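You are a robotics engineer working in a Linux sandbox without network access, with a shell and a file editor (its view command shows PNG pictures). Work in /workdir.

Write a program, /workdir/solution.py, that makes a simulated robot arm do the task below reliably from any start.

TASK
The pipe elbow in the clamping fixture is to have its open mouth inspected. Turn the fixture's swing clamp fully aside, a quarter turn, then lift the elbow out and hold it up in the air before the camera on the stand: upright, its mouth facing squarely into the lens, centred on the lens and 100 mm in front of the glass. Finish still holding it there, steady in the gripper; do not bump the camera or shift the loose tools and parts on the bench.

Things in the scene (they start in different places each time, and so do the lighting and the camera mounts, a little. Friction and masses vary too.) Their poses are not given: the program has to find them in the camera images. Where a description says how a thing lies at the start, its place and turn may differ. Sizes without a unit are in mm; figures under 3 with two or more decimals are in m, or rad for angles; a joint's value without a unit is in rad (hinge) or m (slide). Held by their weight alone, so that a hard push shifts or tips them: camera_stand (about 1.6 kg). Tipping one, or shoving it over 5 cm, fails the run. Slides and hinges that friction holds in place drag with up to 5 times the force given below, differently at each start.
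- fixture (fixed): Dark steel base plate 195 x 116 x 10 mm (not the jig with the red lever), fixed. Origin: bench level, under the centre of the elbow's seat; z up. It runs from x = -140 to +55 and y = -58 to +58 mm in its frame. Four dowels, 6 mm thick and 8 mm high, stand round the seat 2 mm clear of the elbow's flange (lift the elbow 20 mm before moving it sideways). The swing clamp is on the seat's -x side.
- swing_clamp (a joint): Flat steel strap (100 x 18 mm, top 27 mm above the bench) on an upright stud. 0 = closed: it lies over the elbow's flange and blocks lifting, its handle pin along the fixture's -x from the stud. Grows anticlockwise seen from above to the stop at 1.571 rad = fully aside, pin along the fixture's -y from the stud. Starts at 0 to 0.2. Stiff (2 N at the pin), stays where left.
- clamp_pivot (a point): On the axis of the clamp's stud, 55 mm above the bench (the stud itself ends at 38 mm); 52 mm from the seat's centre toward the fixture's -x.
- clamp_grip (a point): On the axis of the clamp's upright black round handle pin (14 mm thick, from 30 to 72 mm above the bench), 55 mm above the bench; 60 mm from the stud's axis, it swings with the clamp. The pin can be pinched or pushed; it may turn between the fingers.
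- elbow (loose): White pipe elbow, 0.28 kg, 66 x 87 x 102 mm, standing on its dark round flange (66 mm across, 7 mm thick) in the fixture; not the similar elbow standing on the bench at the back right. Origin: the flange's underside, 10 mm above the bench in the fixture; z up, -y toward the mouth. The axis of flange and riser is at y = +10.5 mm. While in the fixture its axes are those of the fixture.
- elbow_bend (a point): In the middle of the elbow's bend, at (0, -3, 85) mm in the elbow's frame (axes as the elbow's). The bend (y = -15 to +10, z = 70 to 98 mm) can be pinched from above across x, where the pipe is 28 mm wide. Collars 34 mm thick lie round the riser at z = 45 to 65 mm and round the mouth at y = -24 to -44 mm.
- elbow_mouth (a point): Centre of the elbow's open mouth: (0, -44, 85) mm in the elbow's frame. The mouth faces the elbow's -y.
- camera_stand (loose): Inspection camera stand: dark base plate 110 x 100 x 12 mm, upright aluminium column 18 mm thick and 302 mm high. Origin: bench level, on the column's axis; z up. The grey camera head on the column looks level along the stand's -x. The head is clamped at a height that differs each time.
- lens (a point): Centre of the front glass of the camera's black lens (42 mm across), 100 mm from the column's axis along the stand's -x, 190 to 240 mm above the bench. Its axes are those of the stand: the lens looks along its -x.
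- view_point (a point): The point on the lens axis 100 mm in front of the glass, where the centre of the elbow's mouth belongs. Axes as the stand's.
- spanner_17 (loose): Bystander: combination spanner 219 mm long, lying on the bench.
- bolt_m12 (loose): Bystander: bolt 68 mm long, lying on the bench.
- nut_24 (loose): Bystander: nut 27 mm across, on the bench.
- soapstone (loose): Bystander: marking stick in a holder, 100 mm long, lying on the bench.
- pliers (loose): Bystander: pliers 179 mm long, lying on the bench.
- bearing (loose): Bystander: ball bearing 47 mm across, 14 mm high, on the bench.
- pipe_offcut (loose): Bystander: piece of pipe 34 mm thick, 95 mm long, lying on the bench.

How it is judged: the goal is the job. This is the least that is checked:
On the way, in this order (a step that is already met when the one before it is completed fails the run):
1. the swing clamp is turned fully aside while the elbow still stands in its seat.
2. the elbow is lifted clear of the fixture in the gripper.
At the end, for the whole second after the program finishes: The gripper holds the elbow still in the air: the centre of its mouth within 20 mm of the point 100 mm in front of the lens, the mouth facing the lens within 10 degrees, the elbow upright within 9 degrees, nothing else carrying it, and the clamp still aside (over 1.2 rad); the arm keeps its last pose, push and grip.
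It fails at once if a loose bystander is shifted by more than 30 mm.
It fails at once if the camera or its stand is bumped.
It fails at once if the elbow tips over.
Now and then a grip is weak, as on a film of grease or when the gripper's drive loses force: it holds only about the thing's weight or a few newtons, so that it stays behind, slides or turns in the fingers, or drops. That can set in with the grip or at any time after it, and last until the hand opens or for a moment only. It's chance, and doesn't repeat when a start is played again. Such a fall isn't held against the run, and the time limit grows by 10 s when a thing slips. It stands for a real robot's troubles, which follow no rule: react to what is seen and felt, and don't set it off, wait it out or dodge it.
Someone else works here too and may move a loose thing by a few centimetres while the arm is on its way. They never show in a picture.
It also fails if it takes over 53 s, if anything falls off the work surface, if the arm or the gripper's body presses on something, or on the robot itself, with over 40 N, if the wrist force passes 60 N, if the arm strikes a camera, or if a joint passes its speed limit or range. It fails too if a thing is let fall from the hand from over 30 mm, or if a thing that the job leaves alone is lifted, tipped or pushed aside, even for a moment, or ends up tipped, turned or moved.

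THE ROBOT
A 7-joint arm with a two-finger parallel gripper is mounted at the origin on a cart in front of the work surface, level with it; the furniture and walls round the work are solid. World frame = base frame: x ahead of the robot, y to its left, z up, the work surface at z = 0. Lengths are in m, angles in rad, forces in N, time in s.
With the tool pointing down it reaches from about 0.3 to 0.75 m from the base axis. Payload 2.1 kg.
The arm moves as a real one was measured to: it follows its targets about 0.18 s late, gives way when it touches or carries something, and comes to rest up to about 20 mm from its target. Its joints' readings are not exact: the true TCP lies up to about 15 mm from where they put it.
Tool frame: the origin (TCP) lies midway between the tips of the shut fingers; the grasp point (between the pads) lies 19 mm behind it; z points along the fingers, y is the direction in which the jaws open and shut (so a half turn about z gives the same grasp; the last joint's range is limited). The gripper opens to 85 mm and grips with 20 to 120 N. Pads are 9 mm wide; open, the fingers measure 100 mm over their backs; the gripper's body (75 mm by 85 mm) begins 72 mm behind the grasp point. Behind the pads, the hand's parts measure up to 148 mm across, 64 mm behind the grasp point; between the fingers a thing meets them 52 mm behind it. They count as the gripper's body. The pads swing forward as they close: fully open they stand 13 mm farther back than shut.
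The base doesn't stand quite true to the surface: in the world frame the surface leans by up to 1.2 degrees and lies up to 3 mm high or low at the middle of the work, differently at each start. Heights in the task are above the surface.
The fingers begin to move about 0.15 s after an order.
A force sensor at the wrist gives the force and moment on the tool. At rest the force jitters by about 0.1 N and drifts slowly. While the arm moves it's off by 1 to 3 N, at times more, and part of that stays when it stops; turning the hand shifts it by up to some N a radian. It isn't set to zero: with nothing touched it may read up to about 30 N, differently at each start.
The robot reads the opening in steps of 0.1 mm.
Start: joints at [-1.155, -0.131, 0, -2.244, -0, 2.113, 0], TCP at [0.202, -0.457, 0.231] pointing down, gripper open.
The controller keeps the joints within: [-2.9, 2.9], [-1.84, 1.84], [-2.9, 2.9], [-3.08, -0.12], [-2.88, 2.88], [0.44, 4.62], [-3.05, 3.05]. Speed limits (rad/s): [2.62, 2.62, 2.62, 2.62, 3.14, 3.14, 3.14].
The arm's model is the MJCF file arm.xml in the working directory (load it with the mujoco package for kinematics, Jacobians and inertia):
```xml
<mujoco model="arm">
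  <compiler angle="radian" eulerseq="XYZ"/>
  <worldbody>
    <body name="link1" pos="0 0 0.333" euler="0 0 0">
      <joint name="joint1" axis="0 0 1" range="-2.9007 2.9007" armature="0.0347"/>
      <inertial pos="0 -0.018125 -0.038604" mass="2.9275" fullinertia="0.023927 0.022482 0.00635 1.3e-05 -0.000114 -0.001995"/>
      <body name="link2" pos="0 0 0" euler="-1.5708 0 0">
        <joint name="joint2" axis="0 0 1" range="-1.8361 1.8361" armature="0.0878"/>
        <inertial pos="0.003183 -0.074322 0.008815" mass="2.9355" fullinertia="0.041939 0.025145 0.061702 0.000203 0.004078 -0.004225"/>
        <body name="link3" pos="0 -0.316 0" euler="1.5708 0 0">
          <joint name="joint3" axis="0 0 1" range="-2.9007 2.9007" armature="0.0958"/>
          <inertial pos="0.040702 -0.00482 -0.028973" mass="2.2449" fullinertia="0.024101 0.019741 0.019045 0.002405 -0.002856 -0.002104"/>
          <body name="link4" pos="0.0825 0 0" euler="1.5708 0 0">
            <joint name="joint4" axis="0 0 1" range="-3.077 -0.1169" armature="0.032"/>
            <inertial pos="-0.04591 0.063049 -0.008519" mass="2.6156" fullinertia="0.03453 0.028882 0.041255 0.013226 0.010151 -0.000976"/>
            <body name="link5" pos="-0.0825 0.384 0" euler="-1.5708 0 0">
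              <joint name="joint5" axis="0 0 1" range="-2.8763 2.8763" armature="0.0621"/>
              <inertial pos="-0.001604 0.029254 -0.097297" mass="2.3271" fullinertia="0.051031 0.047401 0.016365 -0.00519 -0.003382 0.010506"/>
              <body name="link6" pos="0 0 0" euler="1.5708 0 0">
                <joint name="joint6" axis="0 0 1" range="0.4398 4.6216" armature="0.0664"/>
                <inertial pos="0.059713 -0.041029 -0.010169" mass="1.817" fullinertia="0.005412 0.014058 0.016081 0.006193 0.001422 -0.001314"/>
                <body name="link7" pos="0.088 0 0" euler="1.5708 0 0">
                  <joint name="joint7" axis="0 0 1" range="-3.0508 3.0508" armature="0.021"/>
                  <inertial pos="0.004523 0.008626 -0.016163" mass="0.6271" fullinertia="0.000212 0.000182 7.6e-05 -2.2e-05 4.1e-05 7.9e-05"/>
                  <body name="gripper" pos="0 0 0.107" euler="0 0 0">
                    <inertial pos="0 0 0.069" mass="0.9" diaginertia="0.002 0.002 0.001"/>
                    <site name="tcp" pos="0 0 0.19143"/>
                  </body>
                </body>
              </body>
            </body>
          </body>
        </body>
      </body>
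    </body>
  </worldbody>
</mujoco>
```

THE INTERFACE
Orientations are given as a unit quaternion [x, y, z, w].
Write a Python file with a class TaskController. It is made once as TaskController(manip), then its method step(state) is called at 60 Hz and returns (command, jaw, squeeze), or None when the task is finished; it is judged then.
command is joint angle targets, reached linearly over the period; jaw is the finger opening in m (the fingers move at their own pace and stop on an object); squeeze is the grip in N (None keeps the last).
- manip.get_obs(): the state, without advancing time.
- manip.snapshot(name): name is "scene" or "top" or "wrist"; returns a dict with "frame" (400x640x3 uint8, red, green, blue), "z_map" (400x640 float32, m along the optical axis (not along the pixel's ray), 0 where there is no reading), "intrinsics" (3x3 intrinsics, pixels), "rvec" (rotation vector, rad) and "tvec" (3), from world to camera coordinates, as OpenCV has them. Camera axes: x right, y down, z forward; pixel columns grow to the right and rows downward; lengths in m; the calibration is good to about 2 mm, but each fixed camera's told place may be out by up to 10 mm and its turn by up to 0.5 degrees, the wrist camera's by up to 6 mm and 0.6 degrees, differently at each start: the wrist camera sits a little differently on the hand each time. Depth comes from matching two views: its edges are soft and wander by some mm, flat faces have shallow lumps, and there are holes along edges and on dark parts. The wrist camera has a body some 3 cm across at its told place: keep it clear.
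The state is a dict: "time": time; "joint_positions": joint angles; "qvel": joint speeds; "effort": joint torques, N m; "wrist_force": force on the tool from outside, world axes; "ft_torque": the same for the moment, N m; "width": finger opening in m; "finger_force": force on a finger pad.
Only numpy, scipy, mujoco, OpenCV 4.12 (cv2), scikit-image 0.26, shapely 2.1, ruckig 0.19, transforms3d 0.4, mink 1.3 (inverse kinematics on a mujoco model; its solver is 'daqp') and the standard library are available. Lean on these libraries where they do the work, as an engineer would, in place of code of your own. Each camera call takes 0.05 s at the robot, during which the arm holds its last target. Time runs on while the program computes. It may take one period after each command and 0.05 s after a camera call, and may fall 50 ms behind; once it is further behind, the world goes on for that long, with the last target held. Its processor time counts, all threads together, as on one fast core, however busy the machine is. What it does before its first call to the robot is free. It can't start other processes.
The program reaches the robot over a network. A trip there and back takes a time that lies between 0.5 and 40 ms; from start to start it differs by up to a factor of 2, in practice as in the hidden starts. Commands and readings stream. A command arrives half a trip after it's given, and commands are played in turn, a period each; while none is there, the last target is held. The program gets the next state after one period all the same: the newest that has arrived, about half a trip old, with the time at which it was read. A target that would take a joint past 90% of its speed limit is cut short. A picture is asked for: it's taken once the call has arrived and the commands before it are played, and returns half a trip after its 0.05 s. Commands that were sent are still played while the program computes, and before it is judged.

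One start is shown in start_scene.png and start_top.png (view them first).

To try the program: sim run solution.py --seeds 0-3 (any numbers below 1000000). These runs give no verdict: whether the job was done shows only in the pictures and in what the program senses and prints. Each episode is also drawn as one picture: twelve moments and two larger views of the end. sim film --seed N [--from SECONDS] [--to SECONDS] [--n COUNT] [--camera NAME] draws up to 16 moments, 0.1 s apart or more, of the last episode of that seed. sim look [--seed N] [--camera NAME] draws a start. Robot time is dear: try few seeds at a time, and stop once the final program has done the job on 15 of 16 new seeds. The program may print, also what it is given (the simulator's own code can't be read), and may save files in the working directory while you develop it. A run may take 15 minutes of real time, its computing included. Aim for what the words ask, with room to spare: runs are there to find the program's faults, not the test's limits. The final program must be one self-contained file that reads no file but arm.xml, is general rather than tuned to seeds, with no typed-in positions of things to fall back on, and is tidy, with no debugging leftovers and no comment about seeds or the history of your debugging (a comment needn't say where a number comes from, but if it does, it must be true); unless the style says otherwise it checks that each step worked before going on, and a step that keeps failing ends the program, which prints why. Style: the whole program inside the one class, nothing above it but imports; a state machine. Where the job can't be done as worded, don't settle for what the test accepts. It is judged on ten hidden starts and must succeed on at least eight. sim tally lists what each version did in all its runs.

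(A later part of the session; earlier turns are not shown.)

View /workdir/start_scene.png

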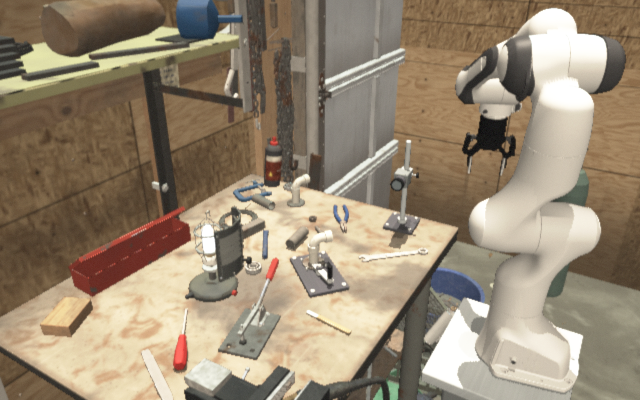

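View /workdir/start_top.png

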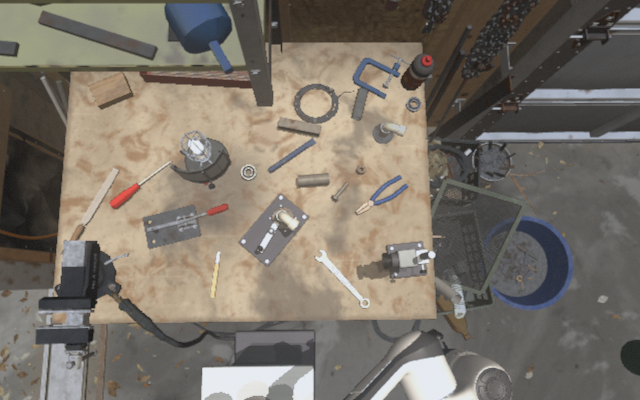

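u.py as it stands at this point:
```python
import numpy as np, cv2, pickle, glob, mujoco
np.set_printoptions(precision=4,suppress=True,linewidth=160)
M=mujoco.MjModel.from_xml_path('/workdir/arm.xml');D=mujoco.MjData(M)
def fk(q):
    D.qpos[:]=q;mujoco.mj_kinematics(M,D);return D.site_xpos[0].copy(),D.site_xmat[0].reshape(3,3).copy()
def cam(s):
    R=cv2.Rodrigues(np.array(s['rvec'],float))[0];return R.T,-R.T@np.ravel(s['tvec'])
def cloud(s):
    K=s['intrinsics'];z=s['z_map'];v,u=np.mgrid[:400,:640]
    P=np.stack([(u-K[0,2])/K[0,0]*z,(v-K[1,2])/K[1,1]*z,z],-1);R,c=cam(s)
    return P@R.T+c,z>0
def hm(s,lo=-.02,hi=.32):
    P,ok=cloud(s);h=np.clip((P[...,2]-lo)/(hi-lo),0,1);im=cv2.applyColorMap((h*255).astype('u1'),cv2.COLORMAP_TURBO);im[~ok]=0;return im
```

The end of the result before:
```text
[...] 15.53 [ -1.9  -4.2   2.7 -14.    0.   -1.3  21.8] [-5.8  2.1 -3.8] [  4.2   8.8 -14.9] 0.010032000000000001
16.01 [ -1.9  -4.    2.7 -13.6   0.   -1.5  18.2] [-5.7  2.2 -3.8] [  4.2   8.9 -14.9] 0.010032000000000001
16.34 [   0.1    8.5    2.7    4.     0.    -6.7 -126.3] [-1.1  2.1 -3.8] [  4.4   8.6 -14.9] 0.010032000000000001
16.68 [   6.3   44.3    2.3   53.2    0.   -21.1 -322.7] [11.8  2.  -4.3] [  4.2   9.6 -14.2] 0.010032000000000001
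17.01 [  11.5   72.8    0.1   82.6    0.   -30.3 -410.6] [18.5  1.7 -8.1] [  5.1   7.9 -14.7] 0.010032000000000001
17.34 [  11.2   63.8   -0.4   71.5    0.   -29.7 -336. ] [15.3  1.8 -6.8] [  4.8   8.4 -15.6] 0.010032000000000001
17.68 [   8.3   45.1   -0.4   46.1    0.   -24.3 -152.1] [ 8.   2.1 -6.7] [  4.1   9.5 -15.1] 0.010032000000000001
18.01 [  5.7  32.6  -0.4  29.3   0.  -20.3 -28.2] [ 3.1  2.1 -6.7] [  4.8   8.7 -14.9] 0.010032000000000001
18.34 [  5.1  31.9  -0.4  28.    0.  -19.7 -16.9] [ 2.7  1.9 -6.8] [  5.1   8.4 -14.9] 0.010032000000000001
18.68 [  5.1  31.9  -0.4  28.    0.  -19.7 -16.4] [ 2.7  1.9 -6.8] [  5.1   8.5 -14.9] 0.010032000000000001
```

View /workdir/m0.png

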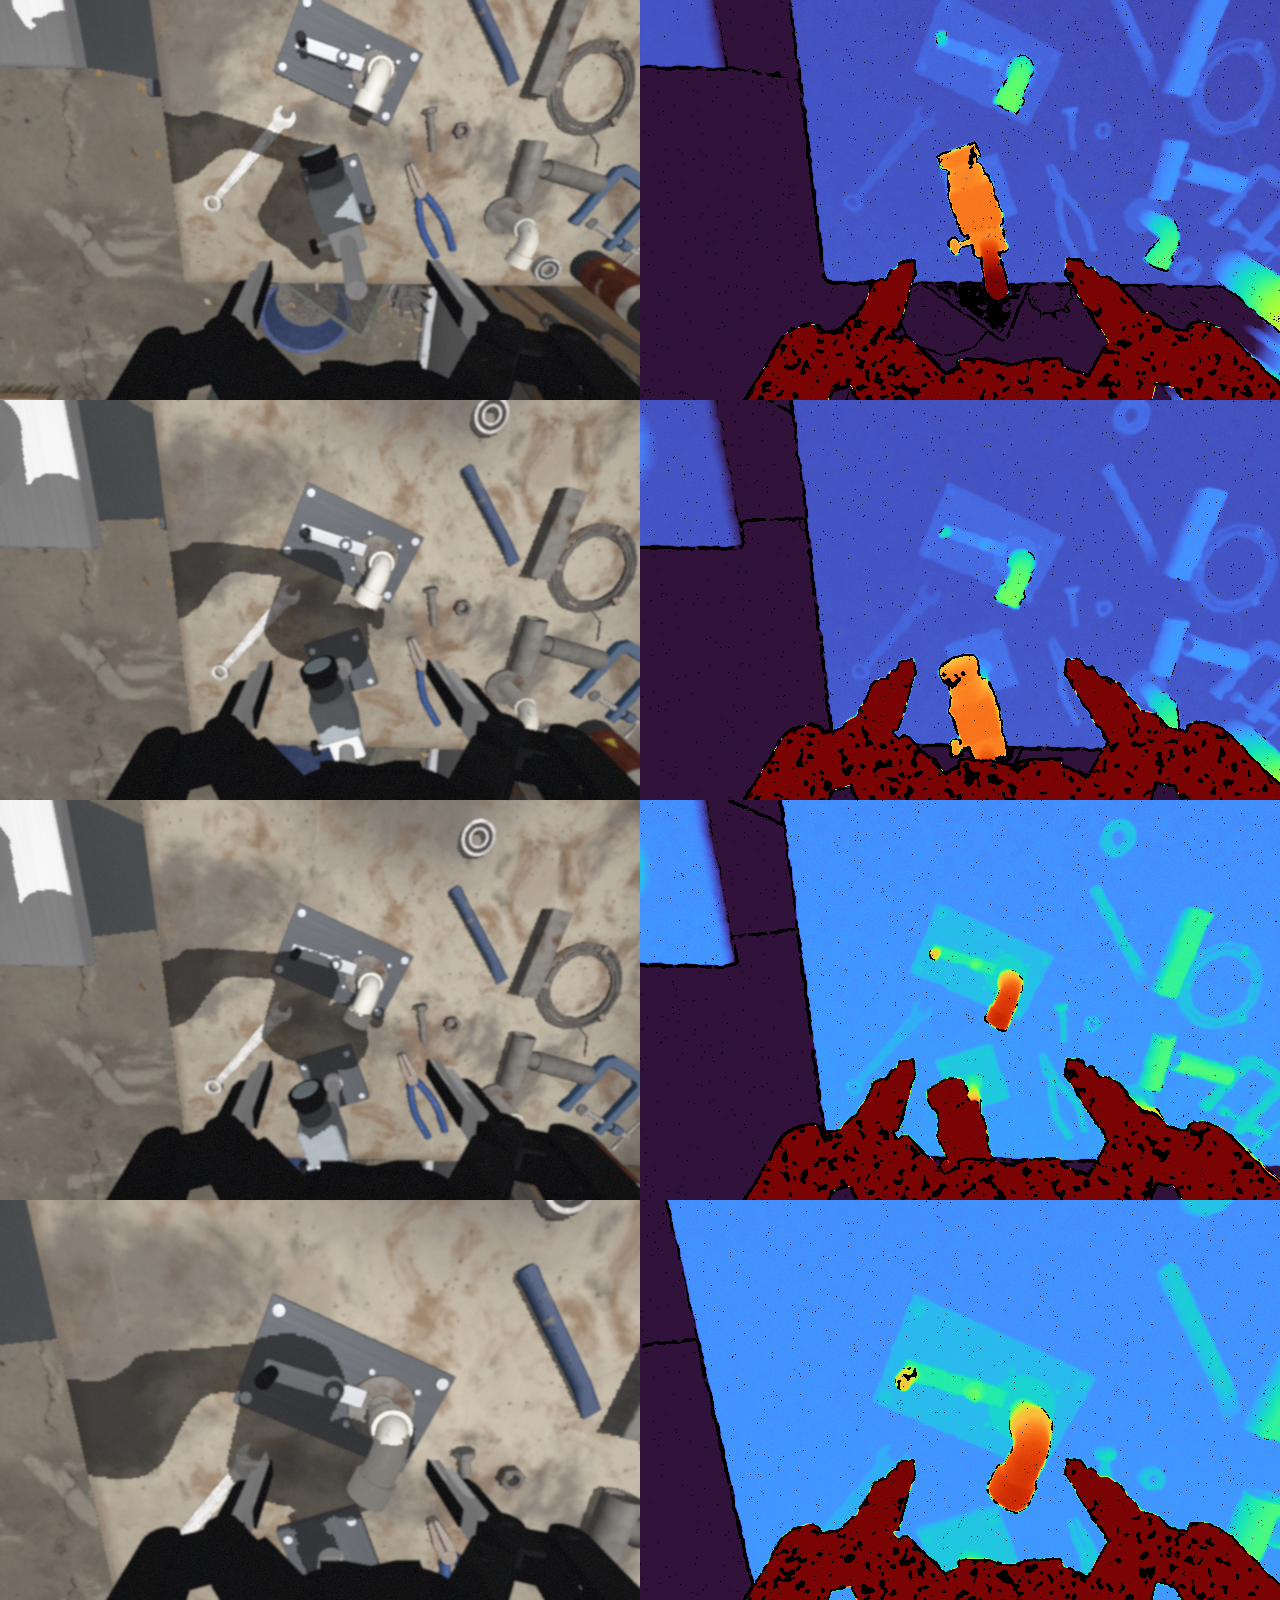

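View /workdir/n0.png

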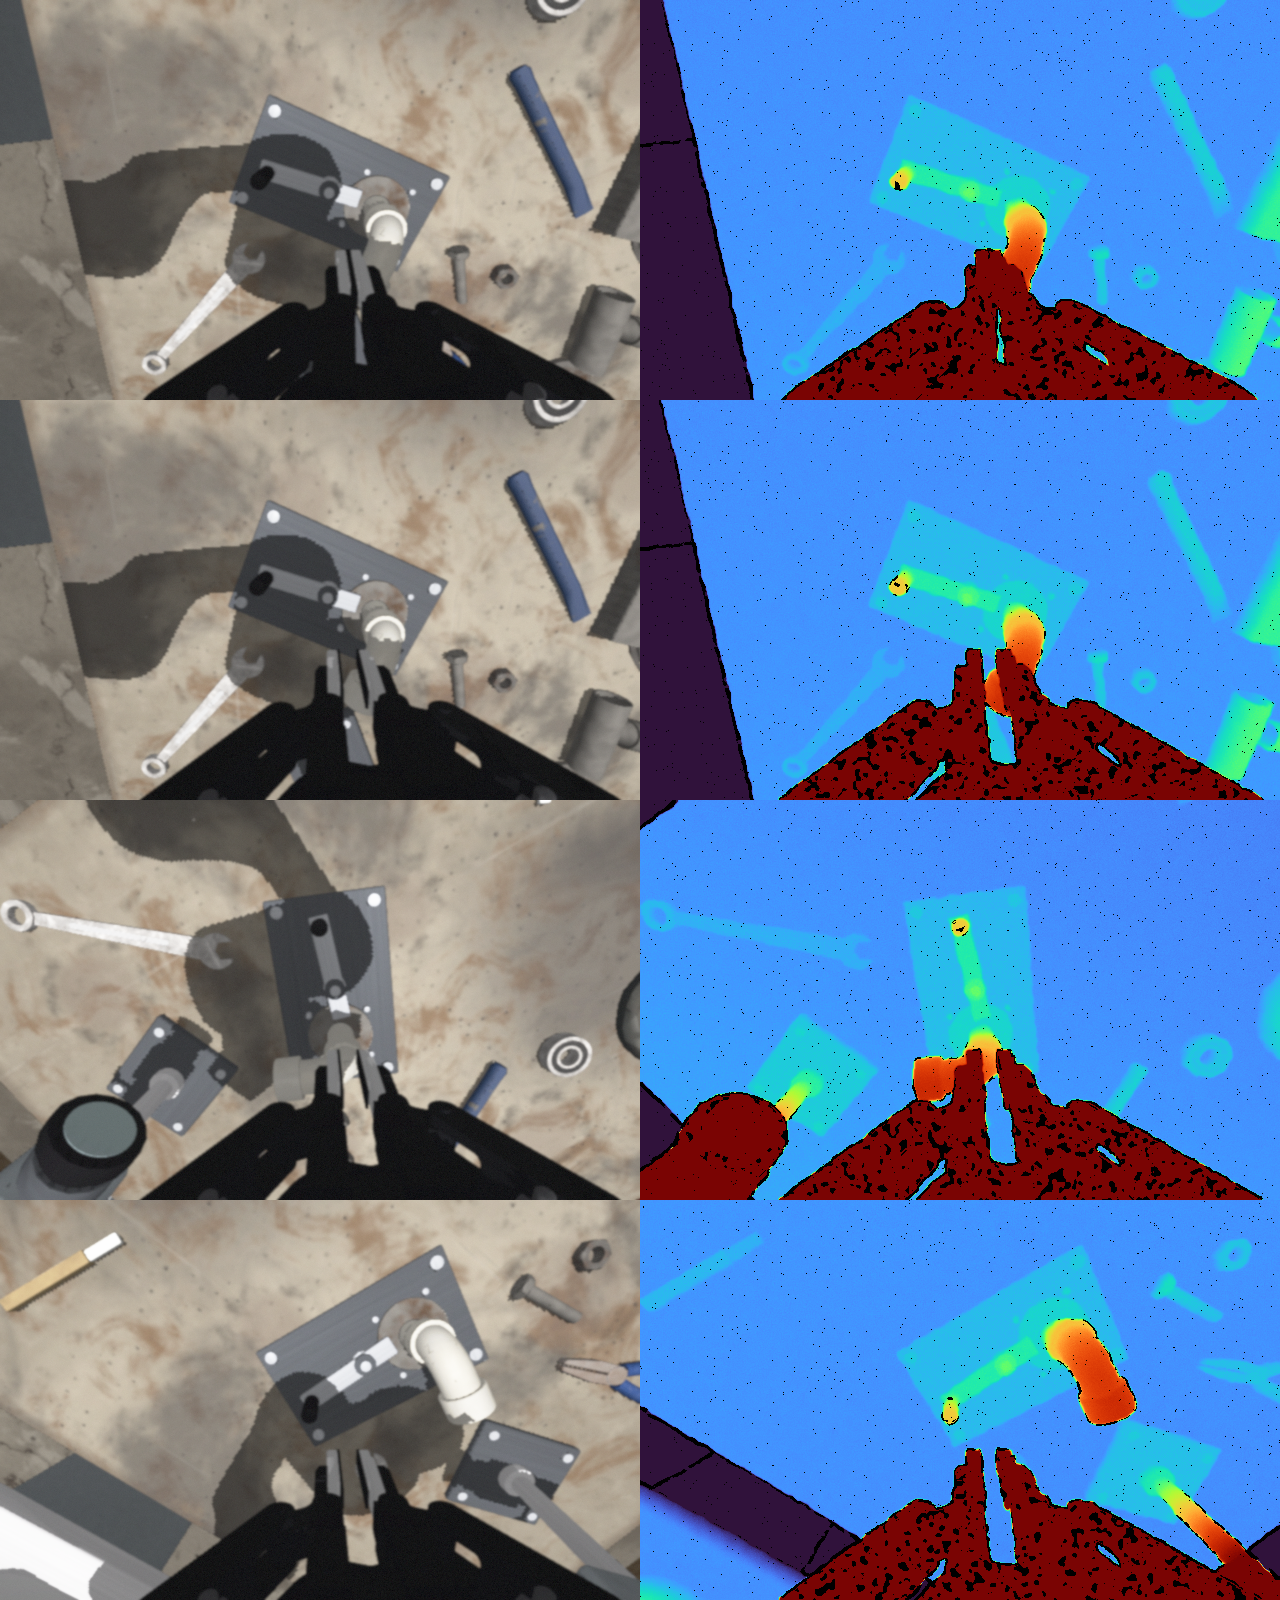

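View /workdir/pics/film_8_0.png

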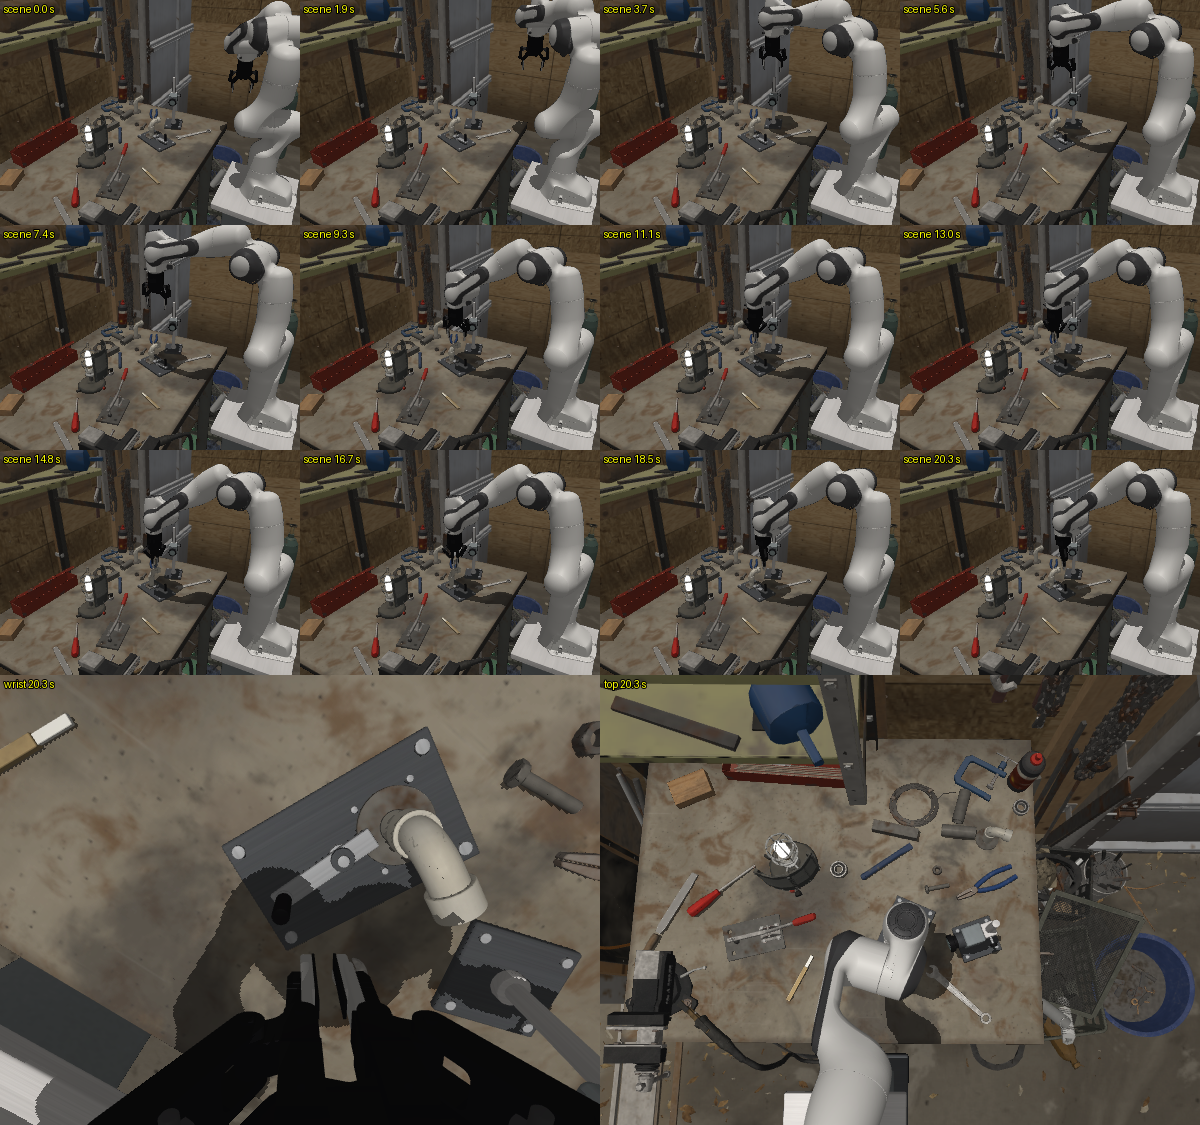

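```bash
cd /workdir; cat > ident.py <<'E'
from u import *
for f in sorted(glob.glob('data/ex1*')):
    log,sh=pickle.load(open(f,'rb'))
    t=np.array([s['time'] for s,q in log]);Q=np.array([s['joint_positions'] for s,q in log]);V=np.array([s['qvel'] for s,q in log]);E=np.array([s['effort'] for s,q in log]);C=np.array([q for s,q in log])
    print(np.unique(np.diff(t).round(4),return_counts=True))
    G=[];Js=[];Ms=[]
    for q,v in zip(Q,V):
        D.qpos[:]=q;D.qvel[:]=v;mujoco.mj_forward(M,D);G.append(D.qfrc_bias.copy());J=np.zeros((6,7));mujoco.mj_jacSite(M,D,J[:3],J[3:],0)
        b=M.body('gripper').id;mujoco.mj_jacBody(M,D,J[:3],J[3:],b);Js.append(J)
    G=np.array(G);Js=np.array(Js)
    for dl in (0.02,.035,.05,.07):
        Cd=np.stack([np.interp(t-dl,t,C[:,j]) for j in range(7)],1);e=Cd-Q
        A=[]
        for x in (e,-V):
            for j in range(7):
                a=np.zeros_like(e);a[:,j]=x[:,j];A.append(a)
            for sl in (slice(0,3),slice(3,6)):
                A.append(np.einsum('nij,nik,nk->nj',Js[:,sl],Js[:,sl],x))
        for j in range(7):
            a=np.zeros_like(e);a[:,j]=1;A.append(a)
        A=np.stack([a.ravel() for a in A],1);y=(E-G).ravel()
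        w=np.linalg.lstsq(A,y,rcond=None)[0];print(dl,w.round(1),(A@w-y).reshape(-1,7).std(0))
    print((E-G)[::60].round(2))
E
python ident.py
python - <<'E'
import matplotlib
E
python -c "
from u import *
f=sorted(glob.glob('data/ex1*'))
out=[]
for ff in f:
  log,sh=pickle.load(open(ff,'rb'))
  W=[(s,st) for n,s,st in sh if n=='wrist'];row=[]
  for i in (3,4,5):
    s,st=W[i];P,ok=cloud(s);p,R=fk(st['joint_positions']);T=(P[ok]-p)@R
    T=T[(T[:,2]<.015)&(abs(T[:,0])<.04)]
    im=np.full((360,540,3),255,'u1')
    for k in range(-90,91,10): cv2.line(im,(270+k*3,0),(270+k*3,360),(220,220,220) if k else (0,0,0));cv2.line(im,(0,330+k*3),(540,330+k*3),(220,220,220) if k else (0,0,0))
    c=cv2.applyColorMap(np.clip((T[:,0]+.025)/.04*255,0,255).astype('u1')[:,None],cv2.COLORMAP_TURBO)[:,0]
    im[np.clip(330+T[:,2]*3000,0,359).astype(int),np.clip(270+T[:,1]*3000,0,539).astype(int)]=c;row.append(im)
    for z in np.arange(0,-.1,-.01):
      m=(T[:,2]<z)&(T[:,2]>z-.01)
      if m.sum()>9 and i>3:print(i,round(z,2),np.percentile(T[m,0],[5,50,95]),np.percentile(T[m,1],[1,99]))
  out.append(np.hstack(row))
cv2.imwrite('m.png',np.vstack(out))
"
```

View /workdir/m.png

```text
(array([0.0166, 0.0167, 0.0833, 0.0917, 0.15  , 0.1583, 0.225 , 0.2667]), array([354, 711,   3,   1,   1,   1,   1,   1]))
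0.02 [ 27.1  31.7  62.2  20.5 212.5  19.4   3.2 211.7   8.3   5.2   6.5  29.3   4.7 -19.6   2.8   0.5  28.8   1.5  -0.5  -0.5  -0.4   0.5   0.    0.1   0.2] [0.2596 0.2896 0.2368 0.3201 0.0935 0.1522 0.2104]
0.035 [ 30.   31.7  60.8  22.  239.4  20.4   4.2 240.8   9.9   5.3   6.4  29.    5.  -17.9   2.8   0.7  31.    1.7  -0.4  -0.4  -0.4   0.4   0.    0.1   0.2] [0.2274 0.2472 0.2112 0.2711 0.082  0.1219 0.1844]
0.05 [ 33.   31.2  59.9  23.3 253.9  21.3   5.5 275.2  11.7   5.4   6.1  28.3   5.2 -15.8   2.7   0.8  33.3   1.9  -0.4  -0.3  -0.4   0.3   0.    0.1   0.1] [0.1909 0.2047 0.1806 0.2175 0.0678 0.0906 0.1509]
0.07 [ 36.7  30.2  61.   24.5 248.   22.5   7.4 329.6  13.9   5.2   5.8  26.7   5.3 -12.6   2.5   1.   36.    2.1  -0.4  -0.1  -0.3   0.1  -0.    0.    0.1] [0.1395 0.1526 0.1337 0.141  0.0452 0.051  0.0949]
[[-0.12 -0.04 -0.13  0.19  0.    0.06  0.04]
 [-0.09  0.8  -0.15 -0.12  0.   -0.55  0.02]
 [-0.57  1.25 -0.67  2.33  0.14 -0.45  0.47]
 [-0.99 -0.81 -1.09  1.93 -0.01 -0.49  0.5 ]
 [ 2.76 -3.5   1.83 -0.62  0.42 -0.    0.57]
 [-1.15 -2.74 -1.21  0.12 -0.03  0.67  0.51]
 [ 1.07 -1.83  0.55  0.67  0.24  0.68  0.53]
 [-0.34 -0.64 -0.59  2.04  0.08  0.62  0.51]
 [-0.36  2.7  -0.58 -2.52  0.08  0.5   0.52]
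 [-0.35 -2.33 -0.55  0.73  0.16  0.66  0.52]
 [-0.05 -1.98 -0.3   1.44  0.15  0.69  0.51]
 [-0.11 -0.74 -0.33  1.85  0.17  0.48  0.51]
 [-0.21 -0.87 -0.46  1.57  0.17  0.47  0.52]
 [ 0.3  -0.88  0.1   1.57 -0.24  0.5  -0.61]
 [-0.22 -0.9  -0.32  1.55 -0.15  0.48 -0.46]
 [-0.09 -0.9  -0.24  1.54 -0.19  0.49 -0.49]
 [-1.78 -3.3  -1.37 -0.11  0.    0.62  0.67]
 [-1.42 -2.71 -1.14  0.02  0.12  0.79  0.42]]
(array([0.0166, 0.0167, 0.0917, 0.1   , 0.1666, 0.2417, 0.275 ]), array([355, 710,   3,   1,   2,   1,   1]))
0.02 [  22.3   29.7  142.5   20.1 -187.8   19.7    2.6  192.1    6.8    4.4    6.5    7.2    5.1  -13.     2.9    0.4   24.4    1.3   -0.1   -0.3    0.1    0.6
    0.     0.2    0.2] [0.3384 0.2853 0.2806 0.3426 0.0859 0.1802 0.2109]
0.035 [  24.5   29.8  128.2   21.6 -159.7   20.8    3.4  218.9    8.3    4.5    6.4    6.1    5.4  -12.3    2.9    0.5   26.8    1.5   -0.1   -0.2    0.1    0.5
    0.     0.2    0.1] [0.3061 0.2433 0.2599 0.2977 0.0781 0.15   0.1908]
0.05 [  26.9   29.6  111.9   22.9 -128.1   21.8    4.6  250.8    9.9    4.6    6.2    5.1    5.6  -11.2    2.8    0.6   29.3    1.7   -0.    -0.1    0.1    0.4
    0.     0.1    0.1] [0.2698 0.2014 0.2355 0.2476 0.0678 0.1182 0.1643]
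0.07 [ 30.7  28.8  88.2  24.3 -83.7  23.2   6.7 302.3  12.    4.6   5.9   4.    5.7  -9.2   2.7   0.9  32.6   1.9   0.    0.    0.1   0.3   0.    0.1   0.1] [0.2176 0.1495 0.1989 0.1734 0.05   0.0762 0.1178]
[[ 0.41 -0.15  0.47  0.17  0.02  0.05  0.04]
 [ 0.4   0.67  0.49 -0.14  0.04 -0.56  0.02]
 [ 0.39  0.68  0.35  2.29  0.2  -0.49  0.48]
 [-0.1  -0.46 -0.31  1.93  0.06 -0.5   0.48]
 [ 3.34 -3.79  2.33 -0.56  0.44  0.03  0.58]
 [-0.44 -2.14 -0.57  0.15  0.02  0.69  0.49]
 [ 5.61 -3.14  4.46  0.11  0.74  0.65  0.61]
 [-0.68 -1.43 -0.72  0.45  0.01  0.69  0.37]
 [-0.7   2.47 -0.69 -2.01  0.02  0.62  0.37]
 [-0.69 -1.85 -0.66  0.82  0.13  0.7   0.38]
 [-0.58 -1.49 -0.63  1.49  0.12  0.74  0.37]
 [-0.45 -0.27 -0.51  1.98  0.15  0.59  0.39]
 [ 0.41 -0.32  0.11  1.85  0.2   0.57  0.49]
 [ 0.83 -0.32  0.59  1.87 -0.2   0.56 -0.51]
 [ 0.28 -0.34  0.13  1.87 -0.14  0.56 -0.42]
 [ 0.35 -0.3   0.26  1.86 -0.19  0.57 -0.53]
 [-0.65 -3.03 -0.65  0.    0.04  0.66  0.65]
 [-1.01 -2.32 -0.85  0.18  0.15  0.85  0.48]]
4 0.0 [-0.0016 -0.0008  0.0181] [-0.0225  0.0191]
4 -0.01 [-0.0043 -0.0012  0.0197] [-0.0222  0.0116]
4 -0.02 [-0.0061 -0.0031  0.0123] [-0.0197  0.0116]
4 -0.03 [-0.0061 -0.0037  0.0075] [-0.0171  0.0298]
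4 -0.04 [-0.0061 -0.0037  0.0162] [-0.0613  0.0353]
4 -0.05 [-0.0086 -0.0048  0.0253] [-0.0812  0.0471]
4 -0.06 [-0.0103 -0.0084  0.0122] [-0.0681  0.0341]
4 -0.07 [-0.0096 -0.0057  0.0112] [-0.0447  0.036 ]
4 -0.08 [-0.014  -0.0085  0.0112] [-0.0536  0.0448]
4 -0.09 [-0.0143 -0.0084  0.0041] [-0.0568  0.0514]
5 0.0 [-0.0016 -0.0004  0.0301] [-0.0316  0.0184]
5 -0.01 [-0.0043 -0.0011  0.0196] [-0.0285  0.018 ]
5 -0.02 [-0.0061 -0.0024  0.0204] [-0.0398  0.0427]
5 -0.03 [-0.0063 -0.0038  0.0121] [-0.0381  0.0209]
5 -0.04 [-0.0059 -0.0037  0.0125] [-0.0675  0.044 ]
5 -0.05 [-0.0087 -0.0045  0.0217] [-0.0808  0.0469]
5 -0.06 [-0.0104 -0.0081  0.0117] [-0.061   0.0423]
5 -0.07 [-0.0096 -0.0041  0.0112] [-0.0494  0.0403]
5 -0.08 [-0.0141 -0.0085  0.0111] [-0.0565  0.0494]
5 -0.09 [-0.0142 -0.0085  0.004 ] [-0.0579  0.053 ]
4 0.0 [-0.0026 -0.0018  0.0193] [-0.0271  0.0195]
4 -0.01 [-0.0055 -0.0024  0.0164] [-0.0143  0.02  ]
4 -0.02 [-0.0069 -0.0039  0.0182] [-0.0201  0.0359]
4 -0.03 [-0.0068 -0.0045  0.0106] [-0.0404  0.0426]
4 -0.04 [-0.0069 -0.0048  0.0129] [-0.0395  0.0473]
4 -0.05 [-0.0098 -0.0059  0.023 ] [-0.0428  0.0668]
4 -0.06 [-0.0112 -0.0093  0.01  ] [-0.0366  0.049 ]
4 -0.07 [-0.0104 -0.0066  0.0102] [-0.0357  0.0436]
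4 -0.08 [-0.0149 -0.0094  0.0096] [-0.0447  0.0525]
4 -0.09 [-0.015  -0.0093  0.0038] [-0.0509  0.059 ]
5 0.0 [-0.0025 -0.0012  0.0322] [-0.0384  0.0226]
5 -0.01 [-0.0049 -0.0016  0.0246] [-0.0298  0.0382]
5 -0.02 [-0.0068 -0.0039  0.0154] [-0.0337  0.0242]
5 -0.03 [-0.0068 -0.0042  0.0118] [-0.0239  0.0311]
5 -0.04 [-0.0069 -0.0047  0.0081] [-0.0531  0.0575]
5 -0.05 [-0.0102 -0.0058  0.0245] [-0.0692  0.0599]
5 -0.06 [-0.0112 -0.0093  0.0112] [-0.051   0.0484]
5 -0.07 [-0.0103 -0.0046  0.0105] [-0.0393  0.0472]
5 -0.08 [-0.015  -0.0093  0.0104] [-0.0488  0.0544]
5 -0.09 [-0.0151 -0.0093  0.0034] [-0.052   0.0594]
Traceback (most recent call last):
  File "<stdin>", line 1, in <module>
ModuleNotFoundError: No module named 'matplotlib'
```

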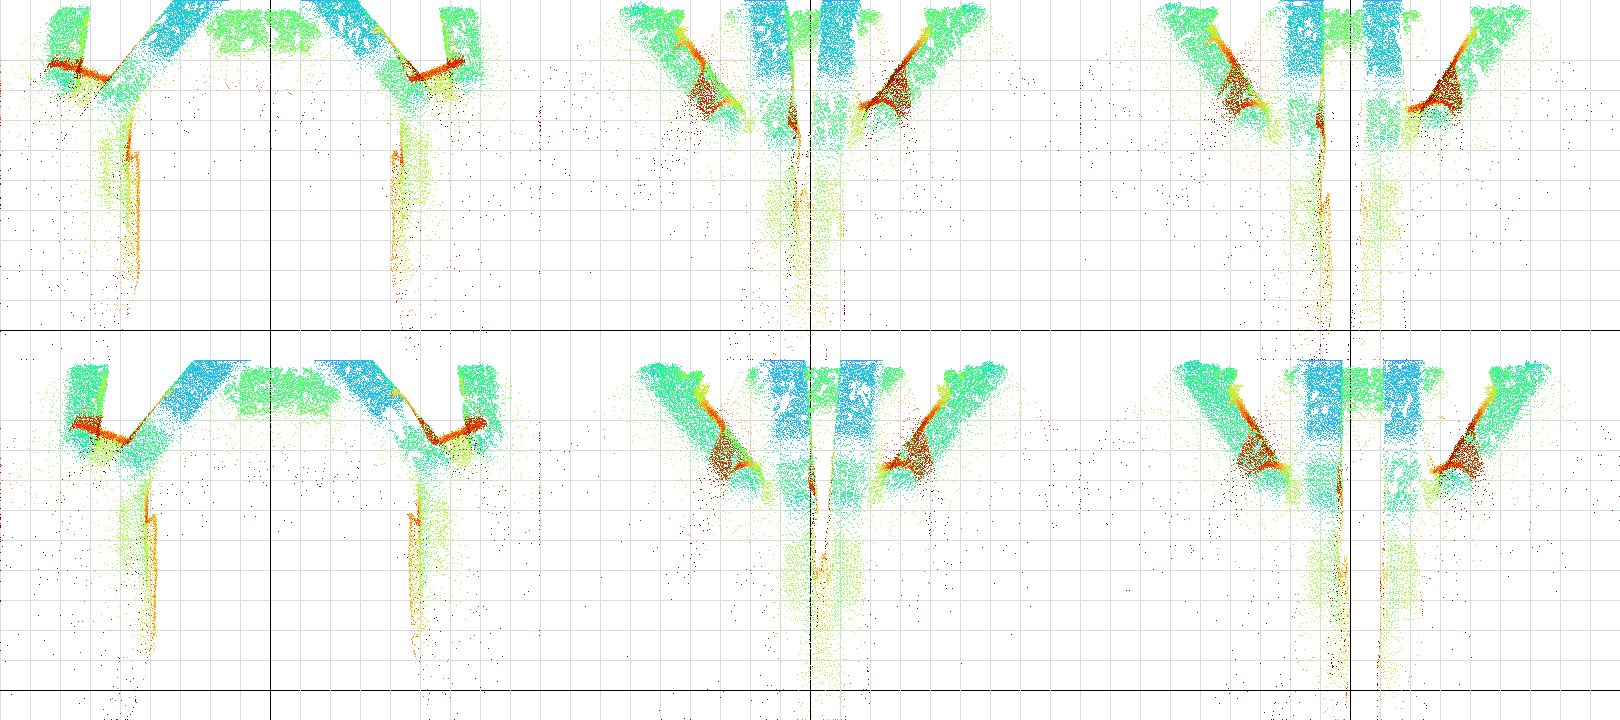

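```bash
cd /workdir; cat > ident2.py <<'E'
from u import *
Kq=np.array([40,30,50,25,35,25,10.]);Dq=np.array([4,6,5,5,3,2,1.])
for f in sorted(glob.glob('data/ex1*')):
    log,sh=pickle.load(open(f,'rb'))
    t=np.array([s['time'] for s,q in log]);Q=np.array([s['joint_positions'] for s,q in log]);V=np.array([s['qvel'] for s,q in log]);E=np.array([s['effort'] for s,q in log]);C=np.array([q for s,q in log])
    G=[];Js=[];I=[];Acc=np.gradient(V,t,axis=0)
    for q,v,a in zip(Q,V,Acc):
        D.qpos[:]=q;D.qvel[:]=v;mujoco.mj_forward(M,D);G.append(D.qfrc_bias.copy());J=np.zeros((6,7))
        mujoco.mj_jacBody(M,D,J[:3],J[3:],M.body('gripper').id);Js.append(J);r=np.zeros(7);mujoco.mj_mulM(M,D,r,a);I.append(r)
    G=np.array(G);Js=np.array(Js);I=np.array(I)
    for dl in (0.07,.08,.09,.1,.11,.12):
        Cd=np.stack([np.interp(t-dl,t,C[:,j]) for j in range(7)],1);e=Cd-Q
        A=[]
        for x,k in ((e,Kq),(-V,Dq)):
            A.append(x*k)
            for sl in (slice(0,3),slice(3,6)):
                A.append(np.einsum('nij,nik,nk->nj',Js[:,sl],Js[:,sl],x))
        for j in range(7):
            a=np.zeros_like(e);a[:,j]=1;A.append(a)
        A=np.stack([a.ravel() for a in A],1);y=(E-G).ravel()
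        w=np.linalg.lstsq(A,y,rcond=None)[0];print(dl,w.round(2),(A@w-y).reshape(-1,7).std(0))
    F=E-G-I
    for j in range(7):
        o=[]
        for lo,hi in((-3,-.3),(-.3,-.1),(-.1,-.02),(-.02,-.004),(.004,.02),(.02,.1),(.1,.3),(.3,3)):
            m=(V[:,j]>lo)&(V[:,j]<hi);o.append(np.median(F[m,j]) if m.sum()>3 else np.nan)
        print(j,np.round(o,2))
E
python ident2.py
```

```text
0.07 [  0.86 349.41  14.2    0.95  39.75   2.21  -0.41  -0.09  -0.33   0.09   0.     0.02   0.03] [0.1872 0.2119 0.1254 0.1696 0.0393 0.0811 0.1191]
0.08 [  0.89 377.14  15.11   0.96  40.11   2.21  -0.39   0.    -0.31   0.01  -0.    -0.01   0.02] [0.1503 0.1746 0.1056 0.1252 0.0299 0.0616 0.0794]
0.09 [  0.92 405.35  15.82   0.95  40.03   2.16  -0.36   0.1   -0.29  -0.06  -0.    -0.03   0.02] [0.1215 0.1457 0.0923 0.0869 0.0233 0.0448 0.04  ]
0.1 [  0.94 434.28  16.33   0.94  39.54   2.08  -0.34   0.19  -0.27  -0.14  -0.    -0.04   0.02] [0.1138 0.1322 0.0917 0.0753 0.0231 0.0365 0.0197]
0.11 [  0.96 460.75  16.61   0.91  38.26   1.95  -0.32   0.27  -0.26  -0.2   -0.    -0.06   0.02] [0.1345 0.1403 0.1061 0.1054 0.0294 0.0437 0.0511]
0.12 [  0.97 485.69  16.72   0.87  36.38   1.8   -0.3    0.34  -0.25  -0.26  -0.    -0.07   0.02] [0.1768 0.1691 0.1328 0.1576 0.039  0.0627 0.0889]
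0 [  nan   nan -1.62 -1.5   0.01  0.04  0.13  0.66]
1 [  nan -2.84 -2.83 -2.84 -0.57 -0.45 -0.12 -0.16]
2 [  nan   nan   nan -1.23  0.62   nan   nan   nan]
3 [-0.27 -0.11 -0.03  0.02  2.04  2.    2.03  2.14]
4 [nan nan nan nan nan nan nan nan]
5 [-0.47 -0.49 -0.5  -0.51  0.67  0.67  0.65  0.58]
6 [-0.57 -0.49 -0.5  -0.51  0.51  0.51  0.51  0.54]
0.07 [  0.85 311.81  12.61   1.01  35.1    2.06   0.01   0.04   0.05   0.26   0.02   0.07   0.04] [0.2534 0.2092 0.2046 0.1885 0.0463 0.0932 0.1369]
0.08 [  0.89 339.2   13.47   1.03  35.96   2.07   0.05   0.13   0.08   0.19   0.01   0.05   0.04] [0.2164 0.1736 0.1827 0.1442 0.0369 0.0702 0.1004]
0.09 [  0.92 368.3   14.12   1.04  36.54   2.03   0.08   0.23   0.11   0.12   0.01   0.03   0.03] [0.1824 0.1457 0.1645 0.1004 0.0287 0.049  0.0626]
0.1 [  0.96 399.73  14.56   1.04  36.91   1.95   0.13   0.33   0.14   0.05   0.01   0.02   0.03] [0.1582 0.1318 0.1529 0.0685 0.0242 0.0365 0.0272]
0.11 [  0.98 430.57  14.78   1.03  36.62   1.83   0.16   0.42   0.17  -0.02   0.02   0.     0.04] [0.1552 0.1375 0.152  0.0792 0.0265 0.0453 0.0316]
0.12 [  1.   462.06  14.81   1.01  35.86   1.68   0.2    0.51   0.19  -0.08   0.02  -0.01   0.04] [0.1793 0.1625 0.1638 0.126  0.0339 0.0707 0.0673]
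0 [  nan   nan   nan -1.04  0.53  0.83  0.87  1.17]
1 [-2.56 -2.49 -2.45 -2.46 -0.03  0.05  0.08  0.03]
2 [  nan   nan -0.88  0.04  1.16  0.92   nan   nan]
3 [-0.12  0.02  0.07  0.07  2.01  2.02  2.07  2.11]
4 [nan nan nan nan nan nan nan nan]
5 [-0.48 -0.49 -0.5  -0.5   0.71  0.7   0.68  0.66]
6 [-0.58 -0.49 -0.51 -0.51  0.51  0.51  0.5   0.54]
```

```bash
cd /workdir; cat > geo.py <<'E'
from u import *
from scipy.optimize import least_squares
from scipy import ndimage
def plane(P):
    m=abs(P[:,2])<.03
    for tol in (.01,.005,.003,.002):
        A=np.c_[P[m,:2],np.ones(m.sum())];w=np.linalg.lstsq(A,P[m,2],rcond=None)[0];m=abs(P[:,:2]@w[:2]+w[2]-P[:,2])<tol
    return w
def level(s):
    P,ok=cloud(s);C=s['frame'][ok];P=P[ok];w=plane(P[::20]);n=np.array([-w[0],-w[1],1]);n/=np.linalg.norm(n);x=np.cross([0,1,0],n);x/=np.linalg.norm(x)
    print('plane',w);return (P-[0,0,w[2]])@np.c_[x,np.cross(n,x),n],C
def rect(P,near,h):
    m=(abs(P[:,2]-h)<.003)&(np.hypot(*(P[:,:2]-near).T)<.17);g=np.zeros((400,400),'u1');ij=((P[m,:2]-near)*1000+200).astype(int);g[ij[:,1],ij[:,0]]=1
    g=cv2.morphologyEx(cv2.morphologyEx(g,cv2.MORPH_CLOSE,np.ones((4,4))),cv2.MORPH_OPEN,np.ones((9,9)));lab,n=ndimage.label(g)
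    d=ndimage.distance_transform_edt(lab==0,return_indices=True)[1];l=lab[d[0][200,200],d[1][200,200]]
    r=cv2.minAreaRect(np.argwhere(lab==l)[:,::-1].astype('f4'));print(r);return np.array(r[0])/1e3-.2+near+.0005,r[1],np.radians(r[2])
def draw(L,C,lo,hi,ax,S=3):
    im=np.full((int((hi[1]-lo[1])*S),int((hi[0]-lo[0])*S),3),255,'u1')
    for k in range(-200,400,10):
        c=(0,0,0) if k==0 else (150,150,150) if k%50==0 else (225,225,225)
        cv2.line(im,(int((k-lo[0])*S),0),(int((k-lo[0])*S),2000),c);cv2.line(im,(0,int((hi[1]-k)*S)),(2000,int((hi[1]-k)*S)),c)
    u=((L[:,ax[0]]*1e3-lo[0])*S).astype(int);v=((hi[1]-L[:,ax[1]]*1e3)*S).astype(int);m=(u>=0)&(v>=0)&(u<im.shape[1])&(v<im.shape[0]);im[v[m],u[m]]=C[m];return im
def col(x,a,b):return cv2.applyColorMap(np.clip((x-a)/(b-a)*255,0,255).astype('u1')[:,None],cv2.COLORMAP_TURBO)[:,0]
def loc(P,c,a):return (P-[*c,0])@np.array([[np.cos(a),-np.sin(a),0],[np.sin(a),np.cos(a),0],[0,0,1]])
if __name__=='__main__':
  log,sh=pickle.load(open(sorted(glob.glob('data/ex1*'))[0],'rb'));W=[s for n,s,st in sh if n=='wrist']
  Ls=[]
  for i in (3,7,6):
    P,C=level(W[i]);c,sz,a=rect(P,np.array([.55,-.13]),.01)
    if sz[0]<sz[1]:a+=np.pi/2
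    a=(a+np.pi/2)%np.pi-np.pi/2;c=c+.0425*np.array([np.cos(a),np.sin(a)]);print(c,a);L=loc(P,c,a);Ls.append(L[L[:,2]<.125])
  L=np.vstack(Ls);L=L[(abs(L[:,1])<.07)&(L[:,0]>-.15)&(L[:,0]<.06)];E=L[L[:,0]>-.04]
  A=[draw(L,col(L[:,2],0,.11),(-150,-70),(60,70),(0,1)),draw(L,col(L[:,1],-.06,.06),(-150,-10),(60,130),(0,2)),draw(E,col(abs(E[:,0]),0,.02),(-70,-10),(50,130),(1,2))]
  cv2.imwrite('m.png',np.hstack(A))
  Ls=[]
  for i in (0,1):
    P,C=level(W[i]);H=P[(P[:,2]>.17)&(P[:,2]<.31)&(np.hypot(P[:,0]-.54,P[:,1]+.31)<.1)]
    if i==0:
      T=H[H[:,2]>.296];c=np.median(T[:,:2],0);print(c,np.percentile(T[:,2],[50,90]))
      r=cv2.minAreaRect((H[(H[:,2]<.26)&(H[:,2]>.222),:2]*1e3).astype('f4'));d=c-np.median(H[:,:2],0);a=np.arctan2(d[1],d[0]);print(r,a)
    Ls.append(loc(P,c,a))
  L=np.vstack(Ls);L=L[(abs(L[:,1])<.07)&(L[:,0]>-.12)&(L[:,0]<.07)&(L[:,2]>.005)&(L[:,2]<.31)];L=L[np.argsort(L[:,2])]
  A=[draw(L,col(L[:,2],.15,.26),(-120,-100),(80,100),(0,1),3),draw(L,col(abs(L[:,1]),0,.04),(-120,120),(60,320),(0,2),3),draw(L,col(L[:,0],-.11,.02),(-70,120),(70,320),(1,2),3)]
  cv2.imwrite('n.png',np.hstack(A))
E
python geo.py
```

View /workdir/m.png

View /workdir/n.png

```text
plane [ 0.0007 -0.0057  0.009 ]
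((217.96798706054688, 171.77484130859375), (116.48845672607422, 197.34414672851562), 67.44275665283203)
[ 0.6077 -0.174 ] -0.39369816658166723
plane [0.0022 0.0035 0.0095]
((217.16537475585938, 180.15023803710938), (103.5299301147461, 195.72994995117188), 67.03622436523438)
[ 0.6068 -0.1659] -0.400793493515911
plane [ 0.0075 -0.0122  0.0042]
((216.2041015625, 174.98904418945312), (118.05213928222656, 185.5201416015625), 67.67713928222656)
[ 0.606  -0.1707] -0.389607417989251
plane [-0.004  -0.0097  0.0087]
[ 0.5537 -0.3635] [0.3012 0.3022]
((556.633056640625, -380.8062438964844), (19.37408447265625, 48.12914276123047), 12.505904197692871) -1.2076875779125211
plane [-0.0008 -0.0077  0.0093]
```

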